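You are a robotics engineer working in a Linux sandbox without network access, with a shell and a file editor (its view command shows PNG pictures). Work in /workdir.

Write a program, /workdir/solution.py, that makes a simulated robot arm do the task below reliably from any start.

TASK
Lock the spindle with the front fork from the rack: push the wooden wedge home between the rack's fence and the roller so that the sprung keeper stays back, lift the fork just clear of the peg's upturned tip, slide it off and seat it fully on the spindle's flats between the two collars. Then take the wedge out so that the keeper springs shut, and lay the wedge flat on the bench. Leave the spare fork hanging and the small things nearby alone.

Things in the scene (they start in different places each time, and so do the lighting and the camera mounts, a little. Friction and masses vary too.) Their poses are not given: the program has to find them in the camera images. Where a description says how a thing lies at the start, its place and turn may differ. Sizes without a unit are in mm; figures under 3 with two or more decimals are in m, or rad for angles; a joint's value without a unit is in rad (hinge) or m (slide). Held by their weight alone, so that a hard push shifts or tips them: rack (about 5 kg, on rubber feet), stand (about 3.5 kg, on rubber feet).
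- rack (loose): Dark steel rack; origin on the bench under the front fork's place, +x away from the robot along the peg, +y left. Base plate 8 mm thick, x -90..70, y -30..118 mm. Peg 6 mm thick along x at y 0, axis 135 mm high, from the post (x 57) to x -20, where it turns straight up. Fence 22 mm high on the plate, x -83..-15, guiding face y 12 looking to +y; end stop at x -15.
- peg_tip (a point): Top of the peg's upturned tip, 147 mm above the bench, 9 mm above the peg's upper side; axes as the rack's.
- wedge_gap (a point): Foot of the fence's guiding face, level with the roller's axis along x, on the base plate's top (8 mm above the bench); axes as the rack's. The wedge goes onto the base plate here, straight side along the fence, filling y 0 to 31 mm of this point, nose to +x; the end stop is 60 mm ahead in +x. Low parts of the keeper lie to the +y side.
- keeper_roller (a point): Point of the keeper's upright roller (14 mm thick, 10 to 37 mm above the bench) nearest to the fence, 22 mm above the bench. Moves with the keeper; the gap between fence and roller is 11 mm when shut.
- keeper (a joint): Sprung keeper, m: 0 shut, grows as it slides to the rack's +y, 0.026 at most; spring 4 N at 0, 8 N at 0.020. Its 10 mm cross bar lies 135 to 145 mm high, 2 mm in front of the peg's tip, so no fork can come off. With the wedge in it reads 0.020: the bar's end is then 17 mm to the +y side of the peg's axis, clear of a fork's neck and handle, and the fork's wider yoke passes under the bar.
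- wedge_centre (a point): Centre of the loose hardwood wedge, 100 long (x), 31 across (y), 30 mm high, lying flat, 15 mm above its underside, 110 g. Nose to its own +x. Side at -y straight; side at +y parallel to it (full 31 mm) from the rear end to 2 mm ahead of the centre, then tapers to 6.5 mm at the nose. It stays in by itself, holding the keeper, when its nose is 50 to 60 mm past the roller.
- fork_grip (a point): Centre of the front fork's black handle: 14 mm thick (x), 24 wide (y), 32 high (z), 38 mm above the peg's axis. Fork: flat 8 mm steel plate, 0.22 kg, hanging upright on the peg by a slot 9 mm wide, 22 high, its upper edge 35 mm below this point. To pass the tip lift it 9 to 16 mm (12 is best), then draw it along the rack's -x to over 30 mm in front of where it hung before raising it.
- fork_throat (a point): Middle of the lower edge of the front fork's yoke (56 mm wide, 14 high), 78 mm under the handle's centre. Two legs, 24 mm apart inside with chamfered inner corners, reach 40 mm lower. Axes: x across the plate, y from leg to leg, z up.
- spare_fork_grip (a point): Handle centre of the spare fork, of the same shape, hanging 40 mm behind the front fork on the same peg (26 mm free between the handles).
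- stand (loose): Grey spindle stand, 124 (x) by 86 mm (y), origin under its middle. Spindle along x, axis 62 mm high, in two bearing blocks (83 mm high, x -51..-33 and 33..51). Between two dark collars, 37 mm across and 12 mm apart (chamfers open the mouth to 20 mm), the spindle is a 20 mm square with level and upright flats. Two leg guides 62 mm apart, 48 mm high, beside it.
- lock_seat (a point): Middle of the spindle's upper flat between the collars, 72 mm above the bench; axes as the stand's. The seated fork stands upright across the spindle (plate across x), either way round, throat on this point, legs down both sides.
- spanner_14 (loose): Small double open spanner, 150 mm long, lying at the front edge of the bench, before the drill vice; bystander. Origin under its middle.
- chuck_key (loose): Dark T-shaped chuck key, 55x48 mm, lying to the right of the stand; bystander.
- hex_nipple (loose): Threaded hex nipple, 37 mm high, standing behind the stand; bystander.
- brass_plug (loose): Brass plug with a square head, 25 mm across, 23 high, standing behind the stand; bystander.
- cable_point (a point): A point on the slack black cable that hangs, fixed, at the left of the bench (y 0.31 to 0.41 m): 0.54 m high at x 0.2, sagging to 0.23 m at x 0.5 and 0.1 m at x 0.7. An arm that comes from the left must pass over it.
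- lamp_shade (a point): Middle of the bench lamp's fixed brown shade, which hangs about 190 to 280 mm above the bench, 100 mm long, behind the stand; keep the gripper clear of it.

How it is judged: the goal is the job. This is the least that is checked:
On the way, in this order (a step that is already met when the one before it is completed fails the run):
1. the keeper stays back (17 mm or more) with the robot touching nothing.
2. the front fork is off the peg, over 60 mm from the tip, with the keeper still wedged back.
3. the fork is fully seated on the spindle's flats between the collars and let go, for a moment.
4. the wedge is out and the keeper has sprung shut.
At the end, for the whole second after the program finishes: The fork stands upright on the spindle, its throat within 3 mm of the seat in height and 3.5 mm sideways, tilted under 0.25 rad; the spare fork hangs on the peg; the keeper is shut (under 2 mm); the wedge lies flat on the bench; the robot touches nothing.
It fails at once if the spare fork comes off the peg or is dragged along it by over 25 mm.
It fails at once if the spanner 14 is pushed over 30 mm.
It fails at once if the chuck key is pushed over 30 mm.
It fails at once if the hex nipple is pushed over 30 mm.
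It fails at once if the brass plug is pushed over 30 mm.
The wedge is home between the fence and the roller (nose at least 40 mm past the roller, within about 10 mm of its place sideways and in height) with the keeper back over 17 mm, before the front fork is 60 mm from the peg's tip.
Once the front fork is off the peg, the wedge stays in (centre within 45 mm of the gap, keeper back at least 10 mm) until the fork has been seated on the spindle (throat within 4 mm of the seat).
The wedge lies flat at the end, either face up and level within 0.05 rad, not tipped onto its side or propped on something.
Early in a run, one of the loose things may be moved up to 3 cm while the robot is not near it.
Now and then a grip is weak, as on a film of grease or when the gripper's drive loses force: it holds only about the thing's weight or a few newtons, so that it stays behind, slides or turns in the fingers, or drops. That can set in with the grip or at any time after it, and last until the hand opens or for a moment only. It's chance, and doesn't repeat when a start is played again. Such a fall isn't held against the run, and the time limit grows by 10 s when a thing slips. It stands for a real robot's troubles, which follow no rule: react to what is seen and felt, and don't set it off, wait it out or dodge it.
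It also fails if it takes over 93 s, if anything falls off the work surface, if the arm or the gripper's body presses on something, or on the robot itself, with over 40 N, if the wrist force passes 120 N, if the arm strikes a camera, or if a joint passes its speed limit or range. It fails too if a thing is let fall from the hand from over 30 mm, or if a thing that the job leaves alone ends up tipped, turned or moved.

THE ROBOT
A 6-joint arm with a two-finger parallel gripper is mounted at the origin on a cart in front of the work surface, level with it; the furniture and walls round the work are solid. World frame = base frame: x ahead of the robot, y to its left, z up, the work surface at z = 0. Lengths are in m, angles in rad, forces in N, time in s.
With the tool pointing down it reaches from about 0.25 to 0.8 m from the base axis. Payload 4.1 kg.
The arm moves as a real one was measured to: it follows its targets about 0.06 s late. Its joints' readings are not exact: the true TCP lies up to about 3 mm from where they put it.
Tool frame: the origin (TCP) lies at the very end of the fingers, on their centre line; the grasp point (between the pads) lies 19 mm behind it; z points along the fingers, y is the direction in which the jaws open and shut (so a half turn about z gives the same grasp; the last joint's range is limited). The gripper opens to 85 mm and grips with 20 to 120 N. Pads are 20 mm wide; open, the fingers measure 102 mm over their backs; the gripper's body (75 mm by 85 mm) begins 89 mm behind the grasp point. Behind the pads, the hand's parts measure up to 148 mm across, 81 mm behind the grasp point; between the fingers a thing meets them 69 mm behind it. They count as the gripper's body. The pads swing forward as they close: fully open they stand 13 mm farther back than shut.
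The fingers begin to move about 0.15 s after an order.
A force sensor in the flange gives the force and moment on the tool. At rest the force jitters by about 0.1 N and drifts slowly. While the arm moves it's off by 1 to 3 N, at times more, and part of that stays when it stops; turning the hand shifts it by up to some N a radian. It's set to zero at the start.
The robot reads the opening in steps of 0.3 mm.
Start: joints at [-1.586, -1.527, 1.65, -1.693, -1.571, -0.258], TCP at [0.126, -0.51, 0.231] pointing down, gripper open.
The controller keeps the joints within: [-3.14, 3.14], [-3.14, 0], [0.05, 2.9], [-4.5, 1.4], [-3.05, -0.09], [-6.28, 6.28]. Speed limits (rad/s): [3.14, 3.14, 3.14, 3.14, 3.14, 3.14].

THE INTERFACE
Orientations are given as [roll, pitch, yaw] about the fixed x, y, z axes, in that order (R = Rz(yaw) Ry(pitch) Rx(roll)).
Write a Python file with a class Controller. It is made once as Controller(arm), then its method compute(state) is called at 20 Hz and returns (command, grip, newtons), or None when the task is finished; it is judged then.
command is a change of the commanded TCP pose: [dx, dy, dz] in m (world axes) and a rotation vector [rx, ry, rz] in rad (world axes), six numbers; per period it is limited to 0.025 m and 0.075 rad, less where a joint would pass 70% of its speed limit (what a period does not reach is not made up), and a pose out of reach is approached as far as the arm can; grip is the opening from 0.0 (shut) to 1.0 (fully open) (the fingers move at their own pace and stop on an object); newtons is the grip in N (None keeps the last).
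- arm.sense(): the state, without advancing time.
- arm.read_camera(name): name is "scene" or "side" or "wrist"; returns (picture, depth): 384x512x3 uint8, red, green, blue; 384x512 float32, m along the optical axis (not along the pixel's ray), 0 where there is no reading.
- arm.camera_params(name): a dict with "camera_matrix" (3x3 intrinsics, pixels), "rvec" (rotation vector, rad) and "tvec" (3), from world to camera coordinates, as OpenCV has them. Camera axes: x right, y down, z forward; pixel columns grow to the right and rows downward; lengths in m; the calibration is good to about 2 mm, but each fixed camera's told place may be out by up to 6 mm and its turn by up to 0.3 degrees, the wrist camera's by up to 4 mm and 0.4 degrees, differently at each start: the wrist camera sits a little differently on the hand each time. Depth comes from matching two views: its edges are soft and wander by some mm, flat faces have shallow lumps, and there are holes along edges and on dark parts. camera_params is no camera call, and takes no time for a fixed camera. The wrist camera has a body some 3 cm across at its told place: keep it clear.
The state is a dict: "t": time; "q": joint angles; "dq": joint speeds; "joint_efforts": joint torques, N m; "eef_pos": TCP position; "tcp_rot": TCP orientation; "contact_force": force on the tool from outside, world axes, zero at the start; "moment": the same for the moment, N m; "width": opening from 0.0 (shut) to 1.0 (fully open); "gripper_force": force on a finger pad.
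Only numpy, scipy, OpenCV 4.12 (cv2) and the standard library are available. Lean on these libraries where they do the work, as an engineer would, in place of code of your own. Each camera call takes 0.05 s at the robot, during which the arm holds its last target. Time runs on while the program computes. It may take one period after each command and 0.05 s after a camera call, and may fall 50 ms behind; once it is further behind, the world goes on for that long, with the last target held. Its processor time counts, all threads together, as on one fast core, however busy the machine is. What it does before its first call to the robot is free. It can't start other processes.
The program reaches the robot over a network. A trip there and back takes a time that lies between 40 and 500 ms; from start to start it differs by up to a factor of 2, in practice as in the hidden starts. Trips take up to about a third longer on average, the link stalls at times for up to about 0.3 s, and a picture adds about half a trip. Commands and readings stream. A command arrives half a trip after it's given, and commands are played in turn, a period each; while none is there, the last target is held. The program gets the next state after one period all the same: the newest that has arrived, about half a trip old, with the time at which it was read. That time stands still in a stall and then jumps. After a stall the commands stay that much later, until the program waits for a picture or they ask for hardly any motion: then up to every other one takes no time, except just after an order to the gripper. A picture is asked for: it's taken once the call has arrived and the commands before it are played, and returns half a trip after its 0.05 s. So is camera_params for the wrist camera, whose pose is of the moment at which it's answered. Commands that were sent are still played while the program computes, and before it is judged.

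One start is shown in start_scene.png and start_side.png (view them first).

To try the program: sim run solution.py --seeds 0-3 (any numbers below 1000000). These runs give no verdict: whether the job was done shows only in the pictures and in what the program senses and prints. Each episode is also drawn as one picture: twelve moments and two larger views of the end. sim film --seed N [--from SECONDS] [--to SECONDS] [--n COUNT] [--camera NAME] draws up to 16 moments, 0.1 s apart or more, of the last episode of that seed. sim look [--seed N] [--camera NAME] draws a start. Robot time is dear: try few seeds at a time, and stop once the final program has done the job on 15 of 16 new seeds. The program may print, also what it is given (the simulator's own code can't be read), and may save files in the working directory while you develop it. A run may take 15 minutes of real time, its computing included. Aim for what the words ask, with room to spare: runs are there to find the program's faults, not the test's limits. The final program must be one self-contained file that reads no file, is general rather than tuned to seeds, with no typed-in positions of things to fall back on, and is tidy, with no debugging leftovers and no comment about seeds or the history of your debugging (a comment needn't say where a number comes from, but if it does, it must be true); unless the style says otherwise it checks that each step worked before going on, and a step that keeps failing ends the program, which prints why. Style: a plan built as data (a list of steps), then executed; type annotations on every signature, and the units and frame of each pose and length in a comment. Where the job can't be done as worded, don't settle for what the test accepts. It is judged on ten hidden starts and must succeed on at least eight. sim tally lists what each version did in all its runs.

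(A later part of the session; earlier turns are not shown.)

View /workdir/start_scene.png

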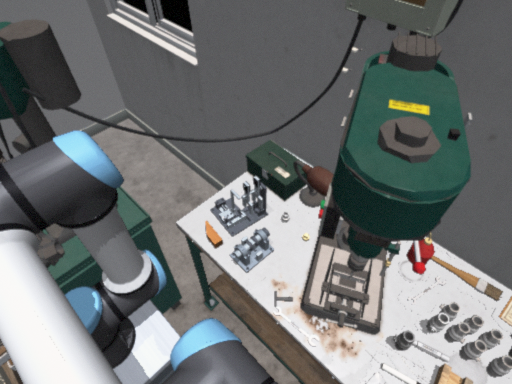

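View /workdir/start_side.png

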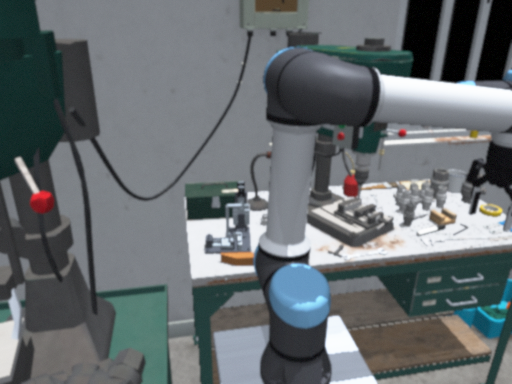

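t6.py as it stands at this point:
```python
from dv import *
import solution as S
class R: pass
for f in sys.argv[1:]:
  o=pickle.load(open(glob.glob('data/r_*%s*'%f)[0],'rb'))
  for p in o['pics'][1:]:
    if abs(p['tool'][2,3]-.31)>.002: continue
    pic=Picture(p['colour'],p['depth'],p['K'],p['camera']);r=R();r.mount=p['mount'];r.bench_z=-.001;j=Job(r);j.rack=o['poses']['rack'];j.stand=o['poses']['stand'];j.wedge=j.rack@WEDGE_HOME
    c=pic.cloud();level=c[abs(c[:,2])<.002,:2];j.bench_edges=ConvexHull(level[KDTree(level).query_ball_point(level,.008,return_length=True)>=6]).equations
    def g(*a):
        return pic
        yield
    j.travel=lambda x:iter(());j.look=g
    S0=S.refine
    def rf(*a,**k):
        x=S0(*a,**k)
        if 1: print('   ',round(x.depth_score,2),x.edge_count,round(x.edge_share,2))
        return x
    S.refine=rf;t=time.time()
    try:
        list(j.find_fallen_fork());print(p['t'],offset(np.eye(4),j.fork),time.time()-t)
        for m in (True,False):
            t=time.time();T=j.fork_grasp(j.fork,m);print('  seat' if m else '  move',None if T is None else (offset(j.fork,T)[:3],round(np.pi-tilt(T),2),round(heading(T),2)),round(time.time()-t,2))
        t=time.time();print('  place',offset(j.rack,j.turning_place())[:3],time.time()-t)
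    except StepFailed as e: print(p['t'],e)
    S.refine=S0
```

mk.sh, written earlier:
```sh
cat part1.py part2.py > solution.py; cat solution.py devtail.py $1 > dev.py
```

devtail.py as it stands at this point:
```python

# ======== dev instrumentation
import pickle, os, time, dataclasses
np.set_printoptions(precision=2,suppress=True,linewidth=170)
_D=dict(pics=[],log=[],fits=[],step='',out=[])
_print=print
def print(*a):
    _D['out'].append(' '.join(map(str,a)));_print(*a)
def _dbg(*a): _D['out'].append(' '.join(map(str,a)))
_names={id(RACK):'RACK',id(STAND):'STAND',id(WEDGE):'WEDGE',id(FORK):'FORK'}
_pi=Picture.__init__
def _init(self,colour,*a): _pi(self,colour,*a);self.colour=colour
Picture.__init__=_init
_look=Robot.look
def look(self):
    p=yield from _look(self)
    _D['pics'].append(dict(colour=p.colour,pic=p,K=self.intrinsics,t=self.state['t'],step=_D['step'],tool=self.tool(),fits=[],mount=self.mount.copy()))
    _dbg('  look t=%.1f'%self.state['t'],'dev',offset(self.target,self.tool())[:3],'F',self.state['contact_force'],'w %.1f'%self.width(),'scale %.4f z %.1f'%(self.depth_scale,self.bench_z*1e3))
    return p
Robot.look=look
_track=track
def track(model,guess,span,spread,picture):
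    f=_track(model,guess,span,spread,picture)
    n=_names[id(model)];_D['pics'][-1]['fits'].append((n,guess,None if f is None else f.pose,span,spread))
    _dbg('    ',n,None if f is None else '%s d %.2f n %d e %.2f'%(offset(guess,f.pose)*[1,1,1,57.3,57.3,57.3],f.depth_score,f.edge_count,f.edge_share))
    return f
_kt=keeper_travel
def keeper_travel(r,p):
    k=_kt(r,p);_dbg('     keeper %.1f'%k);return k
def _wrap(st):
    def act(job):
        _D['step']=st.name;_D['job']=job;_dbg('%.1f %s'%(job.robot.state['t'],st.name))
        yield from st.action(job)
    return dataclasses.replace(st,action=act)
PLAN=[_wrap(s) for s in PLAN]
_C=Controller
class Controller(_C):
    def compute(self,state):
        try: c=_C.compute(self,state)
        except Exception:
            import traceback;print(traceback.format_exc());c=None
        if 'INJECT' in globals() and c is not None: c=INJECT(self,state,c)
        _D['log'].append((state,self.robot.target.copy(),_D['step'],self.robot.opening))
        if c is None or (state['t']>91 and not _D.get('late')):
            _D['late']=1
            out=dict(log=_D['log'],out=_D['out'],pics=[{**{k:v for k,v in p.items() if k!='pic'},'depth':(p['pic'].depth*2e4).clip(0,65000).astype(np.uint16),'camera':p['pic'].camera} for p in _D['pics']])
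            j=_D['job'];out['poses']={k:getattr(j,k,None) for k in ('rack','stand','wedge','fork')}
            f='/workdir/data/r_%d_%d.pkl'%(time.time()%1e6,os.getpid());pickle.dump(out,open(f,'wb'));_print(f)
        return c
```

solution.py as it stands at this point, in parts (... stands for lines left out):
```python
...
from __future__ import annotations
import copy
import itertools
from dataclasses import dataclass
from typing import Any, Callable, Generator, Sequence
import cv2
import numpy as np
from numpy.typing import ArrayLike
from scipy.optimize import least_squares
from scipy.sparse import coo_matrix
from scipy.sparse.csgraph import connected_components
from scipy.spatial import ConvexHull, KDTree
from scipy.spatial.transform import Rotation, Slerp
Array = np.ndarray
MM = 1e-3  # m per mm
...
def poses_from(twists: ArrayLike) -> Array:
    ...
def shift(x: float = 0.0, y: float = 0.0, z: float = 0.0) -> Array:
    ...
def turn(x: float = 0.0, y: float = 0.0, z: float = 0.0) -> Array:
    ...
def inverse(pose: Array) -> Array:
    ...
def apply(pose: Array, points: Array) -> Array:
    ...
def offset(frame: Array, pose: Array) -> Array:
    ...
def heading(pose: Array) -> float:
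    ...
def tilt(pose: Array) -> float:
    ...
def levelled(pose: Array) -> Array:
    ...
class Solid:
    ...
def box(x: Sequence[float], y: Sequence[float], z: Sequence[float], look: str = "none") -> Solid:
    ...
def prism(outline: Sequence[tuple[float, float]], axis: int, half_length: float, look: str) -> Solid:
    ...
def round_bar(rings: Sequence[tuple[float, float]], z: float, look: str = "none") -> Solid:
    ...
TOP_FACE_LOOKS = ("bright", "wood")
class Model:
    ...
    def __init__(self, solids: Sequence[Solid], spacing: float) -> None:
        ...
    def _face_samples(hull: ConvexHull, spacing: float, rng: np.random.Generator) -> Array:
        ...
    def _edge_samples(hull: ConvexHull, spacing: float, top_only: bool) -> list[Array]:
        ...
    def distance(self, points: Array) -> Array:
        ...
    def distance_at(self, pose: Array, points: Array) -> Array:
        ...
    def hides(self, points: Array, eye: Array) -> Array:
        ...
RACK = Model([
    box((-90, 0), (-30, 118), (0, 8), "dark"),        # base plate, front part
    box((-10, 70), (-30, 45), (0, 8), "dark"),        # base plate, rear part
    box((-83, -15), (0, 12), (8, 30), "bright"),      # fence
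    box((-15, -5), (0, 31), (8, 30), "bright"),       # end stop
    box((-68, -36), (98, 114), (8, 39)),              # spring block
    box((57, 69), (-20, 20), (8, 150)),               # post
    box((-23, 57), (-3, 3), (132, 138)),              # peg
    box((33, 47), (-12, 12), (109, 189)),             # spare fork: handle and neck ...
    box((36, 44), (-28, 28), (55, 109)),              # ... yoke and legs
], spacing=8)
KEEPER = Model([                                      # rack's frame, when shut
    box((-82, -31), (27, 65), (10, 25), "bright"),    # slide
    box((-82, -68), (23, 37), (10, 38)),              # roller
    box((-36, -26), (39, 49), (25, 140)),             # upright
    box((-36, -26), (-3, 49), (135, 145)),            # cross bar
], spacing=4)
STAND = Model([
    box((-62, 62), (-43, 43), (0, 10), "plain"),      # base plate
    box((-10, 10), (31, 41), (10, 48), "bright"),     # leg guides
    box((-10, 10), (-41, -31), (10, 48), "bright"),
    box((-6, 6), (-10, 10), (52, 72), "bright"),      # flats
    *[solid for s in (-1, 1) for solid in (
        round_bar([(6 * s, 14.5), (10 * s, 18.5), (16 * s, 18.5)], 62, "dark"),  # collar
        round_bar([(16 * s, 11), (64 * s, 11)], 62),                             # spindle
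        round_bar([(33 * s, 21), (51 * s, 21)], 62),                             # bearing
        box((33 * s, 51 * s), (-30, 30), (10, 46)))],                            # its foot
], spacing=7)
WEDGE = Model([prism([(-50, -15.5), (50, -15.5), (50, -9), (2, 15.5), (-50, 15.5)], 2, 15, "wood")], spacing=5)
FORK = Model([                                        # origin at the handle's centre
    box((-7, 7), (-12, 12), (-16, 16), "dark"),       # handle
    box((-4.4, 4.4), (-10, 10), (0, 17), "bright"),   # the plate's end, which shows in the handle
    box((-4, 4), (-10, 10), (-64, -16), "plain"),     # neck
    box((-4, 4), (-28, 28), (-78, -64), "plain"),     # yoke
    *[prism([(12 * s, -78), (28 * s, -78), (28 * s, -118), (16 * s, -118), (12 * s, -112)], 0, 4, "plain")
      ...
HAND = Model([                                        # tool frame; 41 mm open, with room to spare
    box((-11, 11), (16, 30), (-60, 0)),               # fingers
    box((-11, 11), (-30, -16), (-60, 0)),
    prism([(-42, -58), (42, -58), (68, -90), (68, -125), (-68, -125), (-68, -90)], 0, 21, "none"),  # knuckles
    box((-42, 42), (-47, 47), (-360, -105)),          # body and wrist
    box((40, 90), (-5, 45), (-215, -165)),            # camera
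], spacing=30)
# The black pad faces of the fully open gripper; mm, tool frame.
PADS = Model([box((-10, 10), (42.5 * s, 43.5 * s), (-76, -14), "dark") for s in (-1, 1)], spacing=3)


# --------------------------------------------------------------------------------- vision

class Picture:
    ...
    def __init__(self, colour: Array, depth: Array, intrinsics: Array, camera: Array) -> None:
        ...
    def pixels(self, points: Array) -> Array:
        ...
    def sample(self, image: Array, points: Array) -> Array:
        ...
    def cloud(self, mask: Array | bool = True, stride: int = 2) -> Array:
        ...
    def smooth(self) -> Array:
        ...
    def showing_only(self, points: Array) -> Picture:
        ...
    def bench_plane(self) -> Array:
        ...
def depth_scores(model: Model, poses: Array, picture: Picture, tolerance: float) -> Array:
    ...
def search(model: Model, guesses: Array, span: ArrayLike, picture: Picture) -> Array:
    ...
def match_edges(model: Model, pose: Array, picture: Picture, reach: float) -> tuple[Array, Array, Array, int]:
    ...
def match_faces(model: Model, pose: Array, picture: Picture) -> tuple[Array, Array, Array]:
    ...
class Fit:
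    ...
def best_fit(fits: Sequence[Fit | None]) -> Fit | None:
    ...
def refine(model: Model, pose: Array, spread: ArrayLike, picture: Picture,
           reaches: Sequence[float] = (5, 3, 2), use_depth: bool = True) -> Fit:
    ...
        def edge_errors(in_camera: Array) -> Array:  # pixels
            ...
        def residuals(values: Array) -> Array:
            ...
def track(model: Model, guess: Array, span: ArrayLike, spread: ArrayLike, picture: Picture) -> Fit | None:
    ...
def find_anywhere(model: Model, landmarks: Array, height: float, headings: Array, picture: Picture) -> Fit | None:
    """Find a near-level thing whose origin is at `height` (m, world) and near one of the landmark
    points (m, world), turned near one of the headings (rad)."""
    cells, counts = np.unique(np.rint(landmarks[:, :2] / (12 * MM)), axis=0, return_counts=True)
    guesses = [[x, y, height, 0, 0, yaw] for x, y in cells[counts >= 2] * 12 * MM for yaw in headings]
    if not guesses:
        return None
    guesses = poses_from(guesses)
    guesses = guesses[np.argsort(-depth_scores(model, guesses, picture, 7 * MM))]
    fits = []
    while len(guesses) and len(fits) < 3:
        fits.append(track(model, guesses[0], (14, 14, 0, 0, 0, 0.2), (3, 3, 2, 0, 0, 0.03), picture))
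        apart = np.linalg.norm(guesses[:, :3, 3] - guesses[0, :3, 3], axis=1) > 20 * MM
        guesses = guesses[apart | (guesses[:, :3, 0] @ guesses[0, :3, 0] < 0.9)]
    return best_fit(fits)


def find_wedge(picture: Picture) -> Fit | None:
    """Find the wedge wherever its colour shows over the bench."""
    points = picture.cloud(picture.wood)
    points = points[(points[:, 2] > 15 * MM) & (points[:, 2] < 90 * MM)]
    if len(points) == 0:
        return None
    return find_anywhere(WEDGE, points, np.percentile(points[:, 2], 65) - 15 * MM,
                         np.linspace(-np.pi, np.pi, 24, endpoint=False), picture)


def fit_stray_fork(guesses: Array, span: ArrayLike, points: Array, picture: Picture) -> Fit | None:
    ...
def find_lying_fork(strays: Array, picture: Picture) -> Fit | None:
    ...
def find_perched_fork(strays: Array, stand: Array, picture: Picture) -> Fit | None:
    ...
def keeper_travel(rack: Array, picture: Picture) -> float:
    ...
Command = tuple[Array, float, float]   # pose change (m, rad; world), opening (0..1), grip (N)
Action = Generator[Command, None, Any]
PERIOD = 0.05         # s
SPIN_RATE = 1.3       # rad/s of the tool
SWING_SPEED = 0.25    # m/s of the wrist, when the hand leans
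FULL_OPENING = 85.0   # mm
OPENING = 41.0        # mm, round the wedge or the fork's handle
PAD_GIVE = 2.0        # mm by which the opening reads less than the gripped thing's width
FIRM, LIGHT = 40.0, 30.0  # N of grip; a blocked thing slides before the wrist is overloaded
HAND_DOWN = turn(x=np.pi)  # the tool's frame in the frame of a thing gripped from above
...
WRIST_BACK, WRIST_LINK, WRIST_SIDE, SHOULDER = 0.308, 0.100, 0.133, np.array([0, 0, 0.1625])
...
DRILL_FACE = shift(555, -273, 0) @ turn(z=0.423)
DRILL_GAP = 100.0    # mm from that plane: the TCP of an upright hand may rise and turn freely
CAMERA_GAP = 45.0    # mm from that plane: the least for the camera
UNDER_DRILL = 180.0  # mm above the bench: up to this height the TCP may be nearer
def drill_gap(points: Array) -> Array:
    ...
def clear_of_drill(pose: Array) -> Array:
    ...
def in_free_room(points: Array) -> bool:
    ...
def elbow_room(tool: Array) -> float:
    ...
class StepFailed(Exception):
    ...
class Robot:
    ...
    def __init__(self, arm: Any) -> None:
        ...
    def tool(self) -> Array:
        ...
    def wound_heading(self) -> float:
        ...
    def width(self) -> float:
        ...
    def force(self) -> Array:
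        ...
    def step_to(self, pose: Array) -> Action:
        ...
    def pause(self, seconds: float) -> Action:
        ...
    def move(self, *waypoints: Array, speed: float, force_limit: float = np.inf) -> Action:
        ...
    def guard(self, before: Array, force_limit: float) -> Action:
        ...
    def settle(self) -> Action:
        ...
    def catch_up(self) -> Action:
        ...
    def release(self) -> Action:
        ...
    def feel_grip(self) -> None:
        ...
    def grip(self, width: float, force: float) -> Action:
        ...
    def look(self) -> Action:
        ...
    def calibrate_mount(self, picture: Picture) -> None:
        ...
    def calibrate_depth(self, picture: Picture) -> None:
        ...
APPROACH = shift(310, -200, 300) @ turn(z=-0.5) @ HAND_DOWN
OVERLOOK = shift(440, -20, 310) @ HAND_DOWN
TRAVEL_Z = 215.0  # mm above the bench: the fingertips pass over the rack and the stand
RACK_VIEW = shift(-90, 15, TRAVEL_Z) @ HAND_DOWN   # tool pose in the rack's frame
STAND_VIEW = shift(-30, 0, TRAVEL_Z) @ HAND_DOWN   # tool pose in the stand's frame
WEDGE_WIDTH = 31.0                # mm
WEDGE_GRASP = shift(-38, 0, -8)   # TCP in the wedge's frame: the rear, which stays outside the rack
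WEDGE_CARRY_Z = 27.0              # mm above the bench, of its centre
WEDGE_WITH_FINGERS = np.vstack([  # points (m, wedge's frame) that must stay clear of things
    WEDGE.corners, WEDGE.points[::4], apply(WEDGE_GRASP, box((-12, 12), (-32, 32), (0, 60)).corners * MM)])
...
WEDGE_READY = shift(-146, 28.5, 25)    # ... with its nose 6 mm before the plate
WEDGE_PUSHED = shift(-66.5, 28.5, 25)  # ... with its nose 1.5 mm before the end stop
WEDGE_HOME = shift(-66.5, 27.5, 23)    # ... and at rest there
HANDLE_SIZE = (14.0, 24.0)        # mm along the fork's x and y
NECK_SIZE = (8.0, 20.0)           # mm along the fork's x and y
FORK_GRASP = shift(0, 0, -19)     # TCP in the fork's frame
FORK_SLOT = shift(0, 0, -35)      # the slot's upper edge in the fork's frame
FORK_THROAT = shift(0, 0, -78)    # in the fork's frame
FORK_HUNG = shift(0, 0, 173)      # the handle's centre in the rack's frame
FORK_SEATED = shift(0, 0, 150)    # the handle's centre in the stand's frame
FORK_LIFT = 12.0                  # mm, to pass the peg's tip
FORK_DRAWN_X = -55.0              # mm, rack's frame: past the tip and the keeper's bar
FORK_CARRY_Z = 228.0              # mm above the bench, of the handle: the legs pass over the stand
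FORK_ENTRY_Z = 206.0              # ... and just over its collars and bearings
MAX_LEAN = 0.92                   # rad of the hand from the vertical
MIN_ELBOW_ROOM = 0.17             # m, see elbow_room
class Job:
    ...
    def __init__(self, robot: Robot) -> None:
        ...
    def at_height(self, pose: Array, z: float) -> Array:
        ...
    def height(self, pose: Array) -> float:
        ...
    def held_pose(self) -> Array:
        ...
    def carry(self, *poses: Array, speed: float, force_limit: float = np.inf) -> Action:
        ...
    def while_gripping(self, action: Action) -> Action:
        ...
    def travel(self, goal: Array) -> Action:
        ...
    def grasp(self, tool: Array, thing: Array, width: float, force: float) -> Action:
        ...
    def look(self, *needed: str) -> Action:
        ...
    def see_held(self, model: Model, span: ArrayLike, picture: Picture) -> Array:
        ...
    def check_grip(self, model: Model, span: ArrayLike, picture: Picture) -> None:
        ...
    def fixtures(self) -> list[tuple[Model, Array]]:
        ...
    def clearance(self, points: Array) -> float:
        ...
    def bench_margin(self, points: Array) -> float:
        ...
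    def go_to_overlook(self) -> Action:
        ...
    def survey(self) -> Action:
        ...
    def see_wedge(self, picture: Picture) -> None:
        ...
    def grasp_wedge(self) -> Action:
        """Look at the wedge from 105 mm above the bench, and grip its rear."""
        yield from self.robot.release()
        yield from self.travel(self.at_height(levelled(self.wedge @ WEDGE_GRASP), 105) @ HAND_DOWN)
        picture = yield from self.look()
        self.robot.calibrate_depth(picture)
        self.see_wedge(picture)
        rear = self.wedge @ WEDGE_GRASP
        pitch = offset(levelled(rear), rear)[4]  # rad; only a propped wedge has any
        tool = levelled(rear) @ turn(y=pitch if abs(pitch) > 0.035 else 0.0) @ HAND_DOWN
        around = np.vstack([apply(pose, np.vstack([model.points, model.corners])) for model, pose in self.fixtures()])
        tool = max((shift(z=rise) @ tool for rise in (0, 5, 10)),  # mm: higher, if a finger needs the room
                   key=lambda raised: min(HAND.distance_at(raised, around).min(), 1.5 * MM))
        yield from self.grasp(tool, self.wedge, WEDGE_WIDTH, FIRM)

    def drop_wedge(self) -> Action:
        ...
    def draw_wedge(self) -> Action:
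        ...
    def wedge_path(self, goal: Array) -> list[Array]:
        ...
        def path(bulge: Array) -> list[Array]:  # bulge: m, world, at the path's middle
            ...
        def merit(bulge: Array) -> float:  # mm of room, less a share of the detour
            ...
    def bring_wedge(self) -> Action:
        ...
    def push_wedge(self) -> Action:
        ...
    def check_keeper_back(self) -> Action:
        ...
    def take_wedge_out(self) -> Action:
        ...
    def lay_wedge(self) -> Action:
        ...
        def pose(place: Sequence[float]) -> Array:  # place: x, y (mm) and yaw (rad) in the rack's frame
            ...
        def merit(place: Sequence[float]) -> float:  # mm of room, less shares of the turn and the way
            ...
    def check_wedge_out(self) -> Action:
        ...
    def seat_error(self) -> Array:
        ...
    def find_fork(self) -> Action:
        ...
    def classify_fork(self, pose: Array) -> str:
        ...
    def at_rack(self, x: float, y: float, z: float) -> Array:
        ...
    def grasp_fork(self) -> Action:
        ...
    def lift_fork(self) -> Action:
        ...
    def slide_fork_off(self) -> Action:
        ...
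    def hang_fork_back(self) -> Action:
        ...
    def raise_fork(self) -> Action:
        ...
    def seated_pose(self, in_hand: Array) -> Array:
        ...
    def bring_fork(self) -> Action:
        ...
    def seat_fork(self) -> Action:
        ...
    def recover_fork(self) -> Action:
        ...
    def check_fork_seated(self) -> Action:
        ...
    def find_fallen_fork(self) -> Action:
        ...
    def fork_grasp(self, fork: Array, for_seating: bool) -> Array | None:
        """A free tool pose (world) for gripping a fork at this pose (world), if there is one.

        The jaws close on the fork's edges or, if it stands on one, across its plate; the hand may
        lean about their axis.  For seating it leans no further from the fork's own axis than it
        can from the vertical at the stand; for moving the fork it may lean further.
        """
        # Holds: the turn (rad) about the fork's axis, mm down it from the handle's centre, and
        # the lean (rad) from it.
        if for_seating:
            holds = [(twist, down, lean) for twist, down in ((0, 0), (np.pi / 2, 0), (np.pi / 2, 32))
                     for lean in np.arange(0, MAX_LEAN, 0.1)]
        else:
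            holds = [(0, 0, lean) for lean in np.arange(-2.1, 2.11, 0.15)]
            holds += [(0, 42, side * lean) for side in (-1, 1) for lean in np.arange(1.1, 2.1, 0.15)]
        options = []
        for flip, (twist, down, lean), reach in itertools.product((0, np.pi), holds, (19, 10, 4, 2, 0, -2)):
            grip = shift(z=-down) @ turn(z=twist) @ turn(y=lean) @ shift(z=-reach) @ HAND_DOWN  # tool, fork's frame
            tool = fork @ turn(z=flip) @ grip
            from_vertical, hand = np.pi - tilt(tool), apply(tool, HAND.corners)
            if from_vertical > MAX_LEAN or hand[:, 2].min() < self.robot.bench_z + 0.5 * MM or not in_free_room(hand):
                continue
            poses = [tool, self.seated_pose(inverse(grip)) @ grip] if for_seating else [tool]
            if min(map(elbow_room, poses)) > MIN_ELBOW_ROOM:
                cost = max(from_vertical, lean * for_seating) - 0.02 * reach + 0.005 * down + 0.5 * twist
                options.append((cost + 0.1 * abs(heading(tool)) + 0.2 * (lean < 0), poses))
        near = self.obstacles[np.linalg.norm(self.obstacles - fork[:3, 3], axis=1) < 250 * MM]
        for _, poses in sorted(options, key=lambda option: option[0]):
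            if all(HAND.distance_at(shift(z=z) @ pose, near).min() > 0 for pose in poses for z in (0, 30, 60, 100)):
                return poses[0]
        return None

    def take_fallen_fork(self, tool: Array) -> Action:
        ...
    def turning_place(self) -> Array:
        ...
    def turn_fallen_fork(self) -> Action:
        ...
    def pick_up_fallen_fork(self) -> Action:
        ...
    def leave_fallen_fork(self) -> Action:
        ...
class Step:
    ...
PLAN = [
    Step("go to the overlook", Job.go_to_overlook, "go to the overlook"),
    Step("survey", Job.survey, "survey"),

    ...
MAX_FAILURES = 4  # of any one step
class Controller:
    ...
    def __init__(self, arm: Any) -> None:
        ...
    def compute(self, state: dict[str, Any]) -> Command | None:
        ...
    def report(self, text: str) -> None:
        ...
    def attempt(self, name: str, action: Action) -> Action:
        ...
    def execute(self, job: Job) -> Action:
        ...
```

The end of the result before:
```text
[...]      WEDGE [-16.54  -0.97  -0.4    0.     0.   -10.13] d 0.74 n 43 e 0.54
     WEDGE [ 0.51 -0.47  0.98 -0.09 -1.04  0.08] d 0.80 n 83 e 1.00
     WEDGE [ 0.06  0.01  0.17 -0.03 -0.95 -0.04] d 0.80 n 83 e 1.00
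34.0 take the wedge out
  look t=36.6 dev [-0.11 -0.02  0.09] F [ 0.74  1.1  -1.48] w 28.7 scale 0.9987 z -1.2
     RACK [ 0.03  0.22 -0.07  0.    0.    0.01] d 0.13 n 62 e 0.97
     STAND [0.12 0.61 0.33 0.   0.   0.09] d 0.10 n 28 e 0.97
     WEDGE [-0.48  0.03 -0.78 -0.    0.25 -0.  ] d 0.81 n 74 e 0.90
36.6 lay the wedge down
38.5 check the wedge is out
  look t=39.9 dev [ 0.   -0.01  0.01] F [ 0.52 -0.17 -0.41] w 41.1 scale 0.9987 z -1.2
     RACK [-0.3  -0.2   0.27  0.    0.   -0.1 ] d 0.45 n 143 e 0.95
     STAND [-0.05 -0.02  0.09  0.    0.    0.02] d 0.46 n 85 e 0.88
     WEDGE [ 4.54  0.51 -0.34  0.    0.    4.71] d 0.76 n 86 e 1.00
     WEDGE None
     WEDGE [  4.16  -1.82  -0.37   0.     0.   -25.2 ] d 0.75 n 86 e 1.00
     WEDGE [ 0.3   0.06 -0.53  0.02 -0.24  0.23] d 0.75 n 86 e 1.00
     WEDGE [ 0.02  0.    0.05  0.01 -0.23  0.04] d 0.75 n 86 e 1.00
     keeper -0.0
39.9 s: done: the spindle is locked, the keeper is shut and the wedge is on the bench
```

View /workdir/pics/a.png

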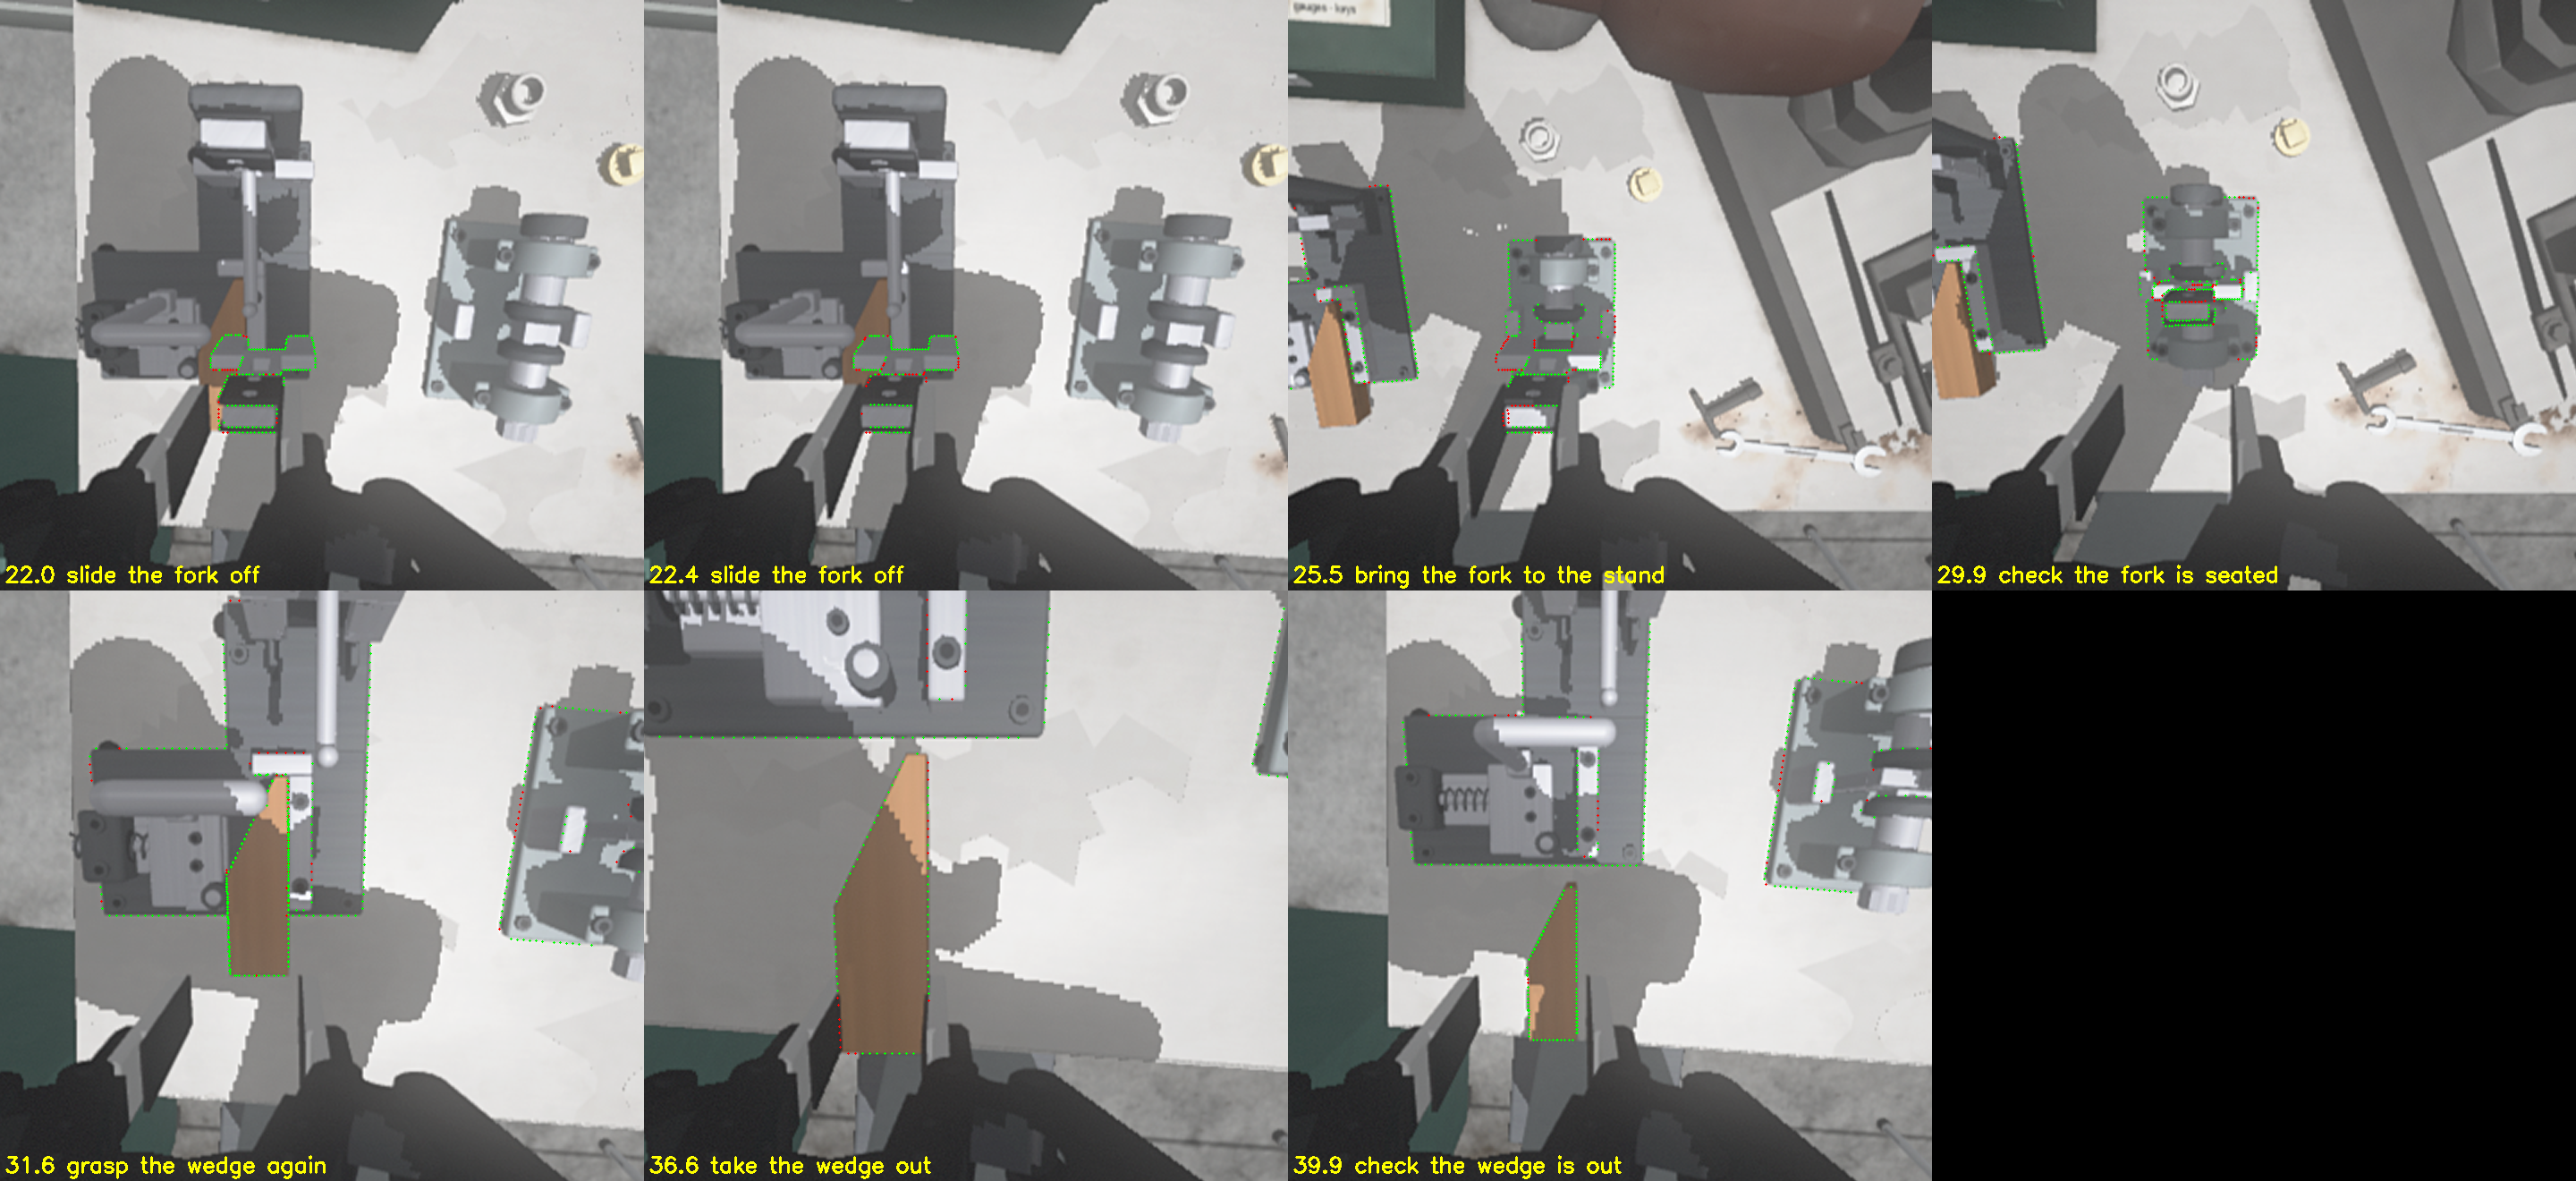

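```bash
cd /workdir && sim film --seed 14 --from 25.5 --to 29.8 --n 12 --camera wrist; sim film --seed 14 --from 27.5 --to 29.8 --n 8 --camera side
```

View /workdir/pics/film_43_14.png

```text
picture: /workdir/pics/part_6_14.png
picture: /workdir/pics/part_7_14.png
```

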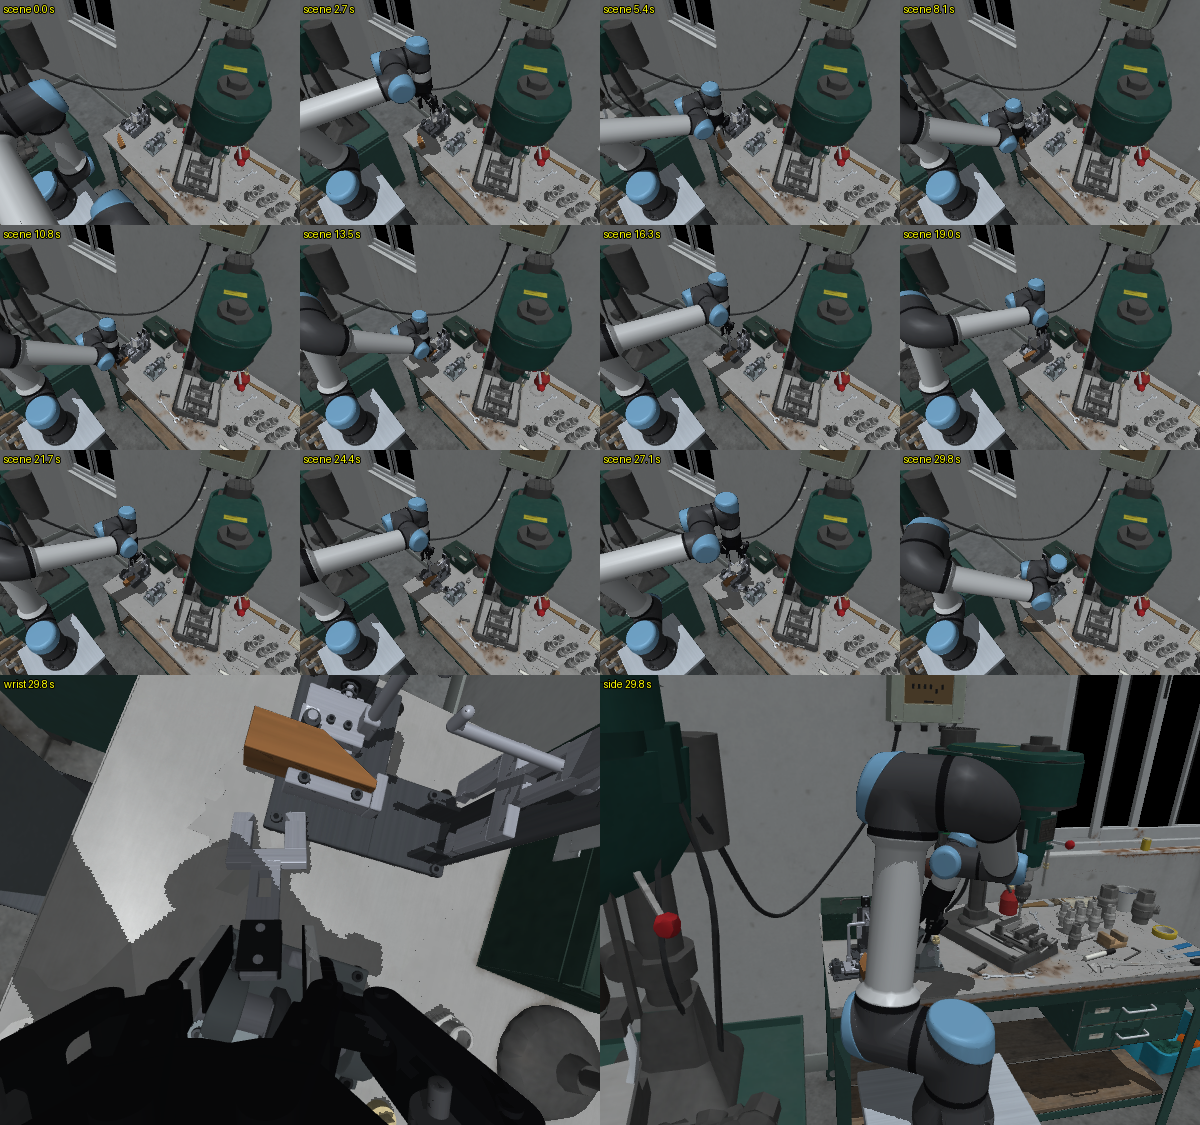

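View /workdir/pics/part_6_14.png

View /workdir/pics/part_7_14.png

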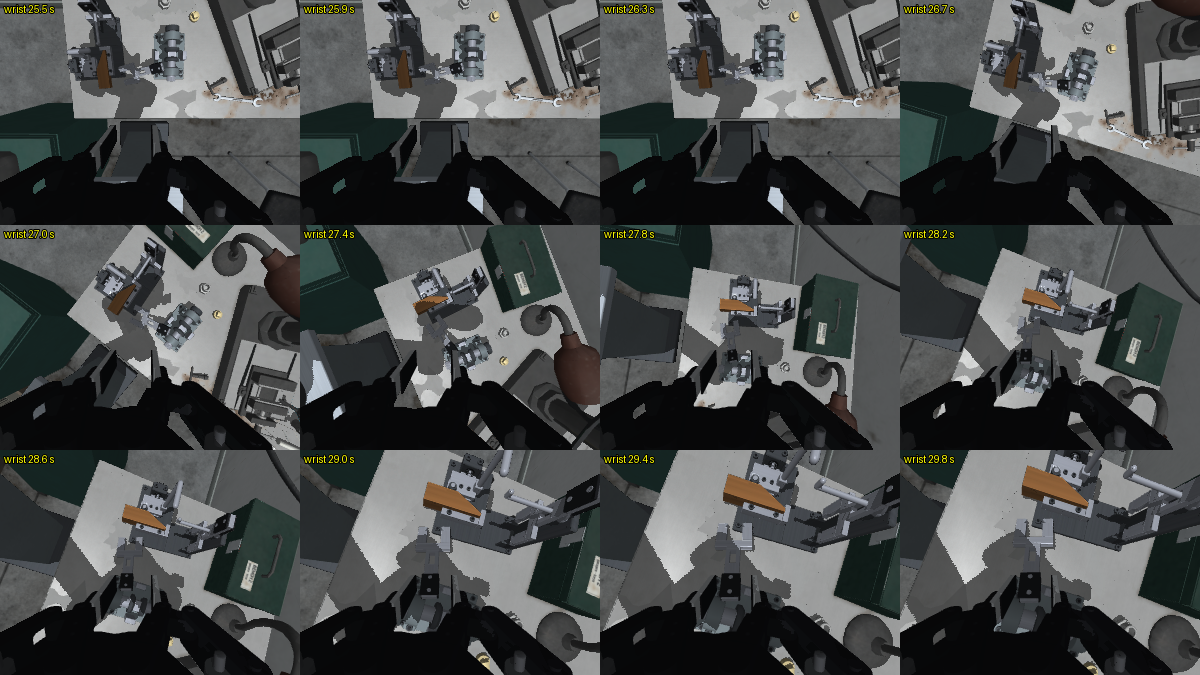

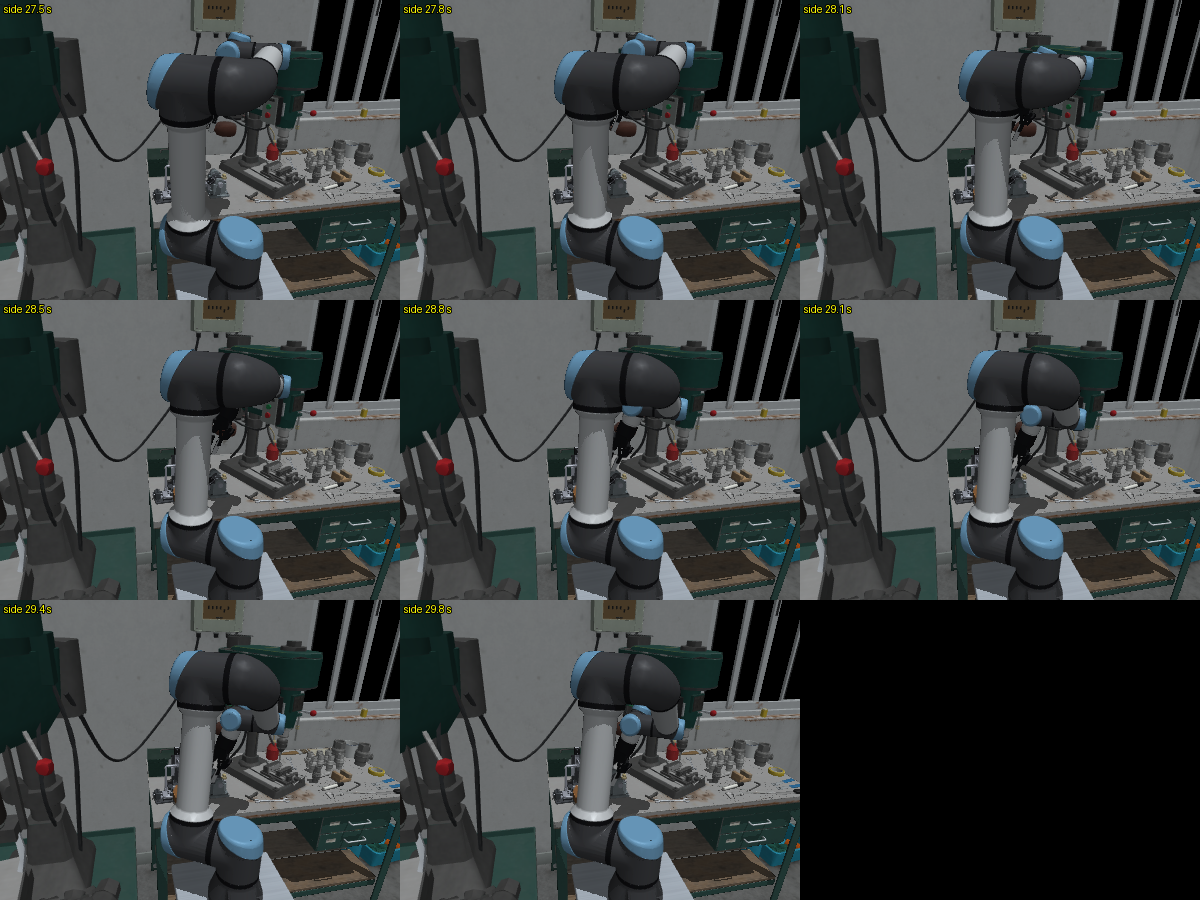

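```bash
cd /workdir && python3 - <<'E'
def edit(fn, pairs):
    s=open(fn).read()
    for a,b in pairs:
        assert s.count(a)==1,(s.count(a),a)
        s=s.replace(a,b)
    open(fn,'w').write(s)
edit('/workdir/part1.py',[
('''# The black pad faces''','''# Points (m, tool frame) that fill those fingers.
FINGERS = MM * np.array(list(itertools.product(np.linspace(-11, 11, 5), (-30, -23, -16, 16, 23, 30), range(-60, 1, 5))))
# The black pad faces'''),
])
s=open('/workdir/part2.py').read()
def between(a,b): i=s.index(a); return s[i:s.index(b,i)]
edit('/workdir/part2.py',[
(between('        around = np.vstack(','        yield from self.grasp(tool, self.wedge'),'''        tool = max((shift(z=rise) @ tool for rise in (0, 5, 10)),  # mm: higher, if a finger needs the room
                   key=lambda raised: min(self.clearance(apply(raised, FINGERS)), 1.5))
'''),
(between('        for _, poses in sorted(options','        return None'),'''        for _, poses in sorted(options, key=lambda option: option[0]):
            way_down = (shift(z=z) @ pose for pose in poses for z in (0, 15, 30, 60, 100))
            if all(self.clearance(apply(pose, FINGERS)) > 3 and HAND.distance_at(pose, near).min() > 0
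                   for pose in way_down):
                return poses[0]
'''),
])
edit('/workdir/devtail.py',[
("if c is None or (state['t']>91 and not _D.get('late')):","if c is None or (state['t']>91 and not _D.get('late')) or (_D['step']=='pick up the fallen fork' and not _D.get('late')):"),
])
E
sh mk.sh; awk 'length>120{print FILENAME": "FNR": "length}' solution.py; python3 t6.py 3083 2297 2298 2169 2536 3064 3373 | grep -v "^  [p]" | grep -v "^    " 
sh mk.sh inj.py;  sim run dev.py --seeds 14; sh mk.sh
```

```text
26.1417 [ 562.275 -128.86    82.233    1.121   -0.105    0.067] 0.46744704246520996
  seat (array([  0.   , -13.63 , -45.237]), 0.34, 1.61) 0.05
  move None 0.02
27.6083 [ 562.421 -128.834   82.172    1.12    -0.125    0.086] 0.4206736087799072
  seat (array([  0.   , -13.63 , -45.237]), 0.35, 1.62) 0.05
  move None 0.02
29.0917 [ 562.223 -128.657   82.529    1.112   -0.109    0.067] 0.41819214820861816
  seat (array([  0.   , -13.63 , -45.237]), 0.34, 1.61) 0.05
  move None 0.02
30.6 [ 562.339 -128.64    82.829    1.11    -0.126    0.086] 0.4092133045196533
  seat (array([ -0.   , -13.63 , -45.237]), 0.34, 1.62) 0.05
  move None 0.02
30.3333 [545.467 -64.243  74.545  -0.089   1.642  -2.658] 0.42005491256713867
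  seat (array([ -0.   ,  12.24 , -46.532]), 0.41, 1.6) 0.05
  move None 0.02
34.325 [545.422 -64.275  74.957  -0.088   1.637  -2.663] 0.42435789108276367
  seat (array([  0.   ,  10.728, -47.681]), 0.5, 1.59) 0.05
  move None 0.02
36.7417 [545.269 -64.166  74.964  -0.09    1.636  -2.665] 0.4412569999694824
  seat (array([  0.   ,  10.728, -47.681]), 0.5, 1.59) 0.05
  move None 0.02
31.2 [468.967 -98.344   5.961   1.149  -1.3     1.12 ] 0.3725857734680176
  seat None 0.02
  move (array([ -3.999,  -0.   , -42.083]), 0.06, 1.46) 0.05
32.2 [501.758 165.271  11.641  -1.47   -1.572  -0.844] 0.34514570236206055
  seat None 0.02
  move (array([ 1.726,  0.   , -1.01 ]), 0.08, -1.47) 0.04
57.6 [432.254  54.256   5.767   1.114  -1.222   1.15 ] 0.34631872177124023
  seat (array([1.435, 0.   , 1.393]), 0.73, 1.47) 0.04
  move (array([-3.99 ,  0.   , -0.283]), 0.03, 1.47) 0.04
26.725 [ 483.73  -119.108  149.362    0.051   -0.015   -0.303] 0.1034700870513916
  seat (array([ -0.,   0., -19.]), 0.05, -0.3) 0.07
  move (array([ -2.839,   0.   , -18.787]), 0.15, -0.3) 0.04
26.2583 [505.241 -99.713  89.264  -0.913  -1.091   2.529] 0.5475971698760986
  seat (array([  0.   ,  10.728, -47.681]), 0.57, 1.21) 0.06
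  move None 0.03
26.7833 [ 529.342 -127.575   71.013    0.688   -0.884    1.606] 0.35925865173339844
  seat None 0.03
  move (array([-16.933,  -0.   , -50.618]), 0.22, 1.65) 0.05
seed 14: stopped at 45.07 s: the force at the wrist passed 120 N (45.07 s, 3.88 s of it while the program computed)
  peaks (forces smoothed over 0.04 s; joint_speed as a share of its limit): {'wrist_N': 128.5, 'joint_speed': 0.46}
  printed:
    22.4 s: 'raise the fork' failed: it has slipped out of the fingers
    25.4 s: 'find the fork' failed: the fork cannot be found
    28.7 s: 'find the fork' failed: the fork cannot be found
    31.9 s: 'find the fork' failed: the fork cannot be found
seed 14 drawn, picture: /workdir/pics/film_44_14.png
1 run
```

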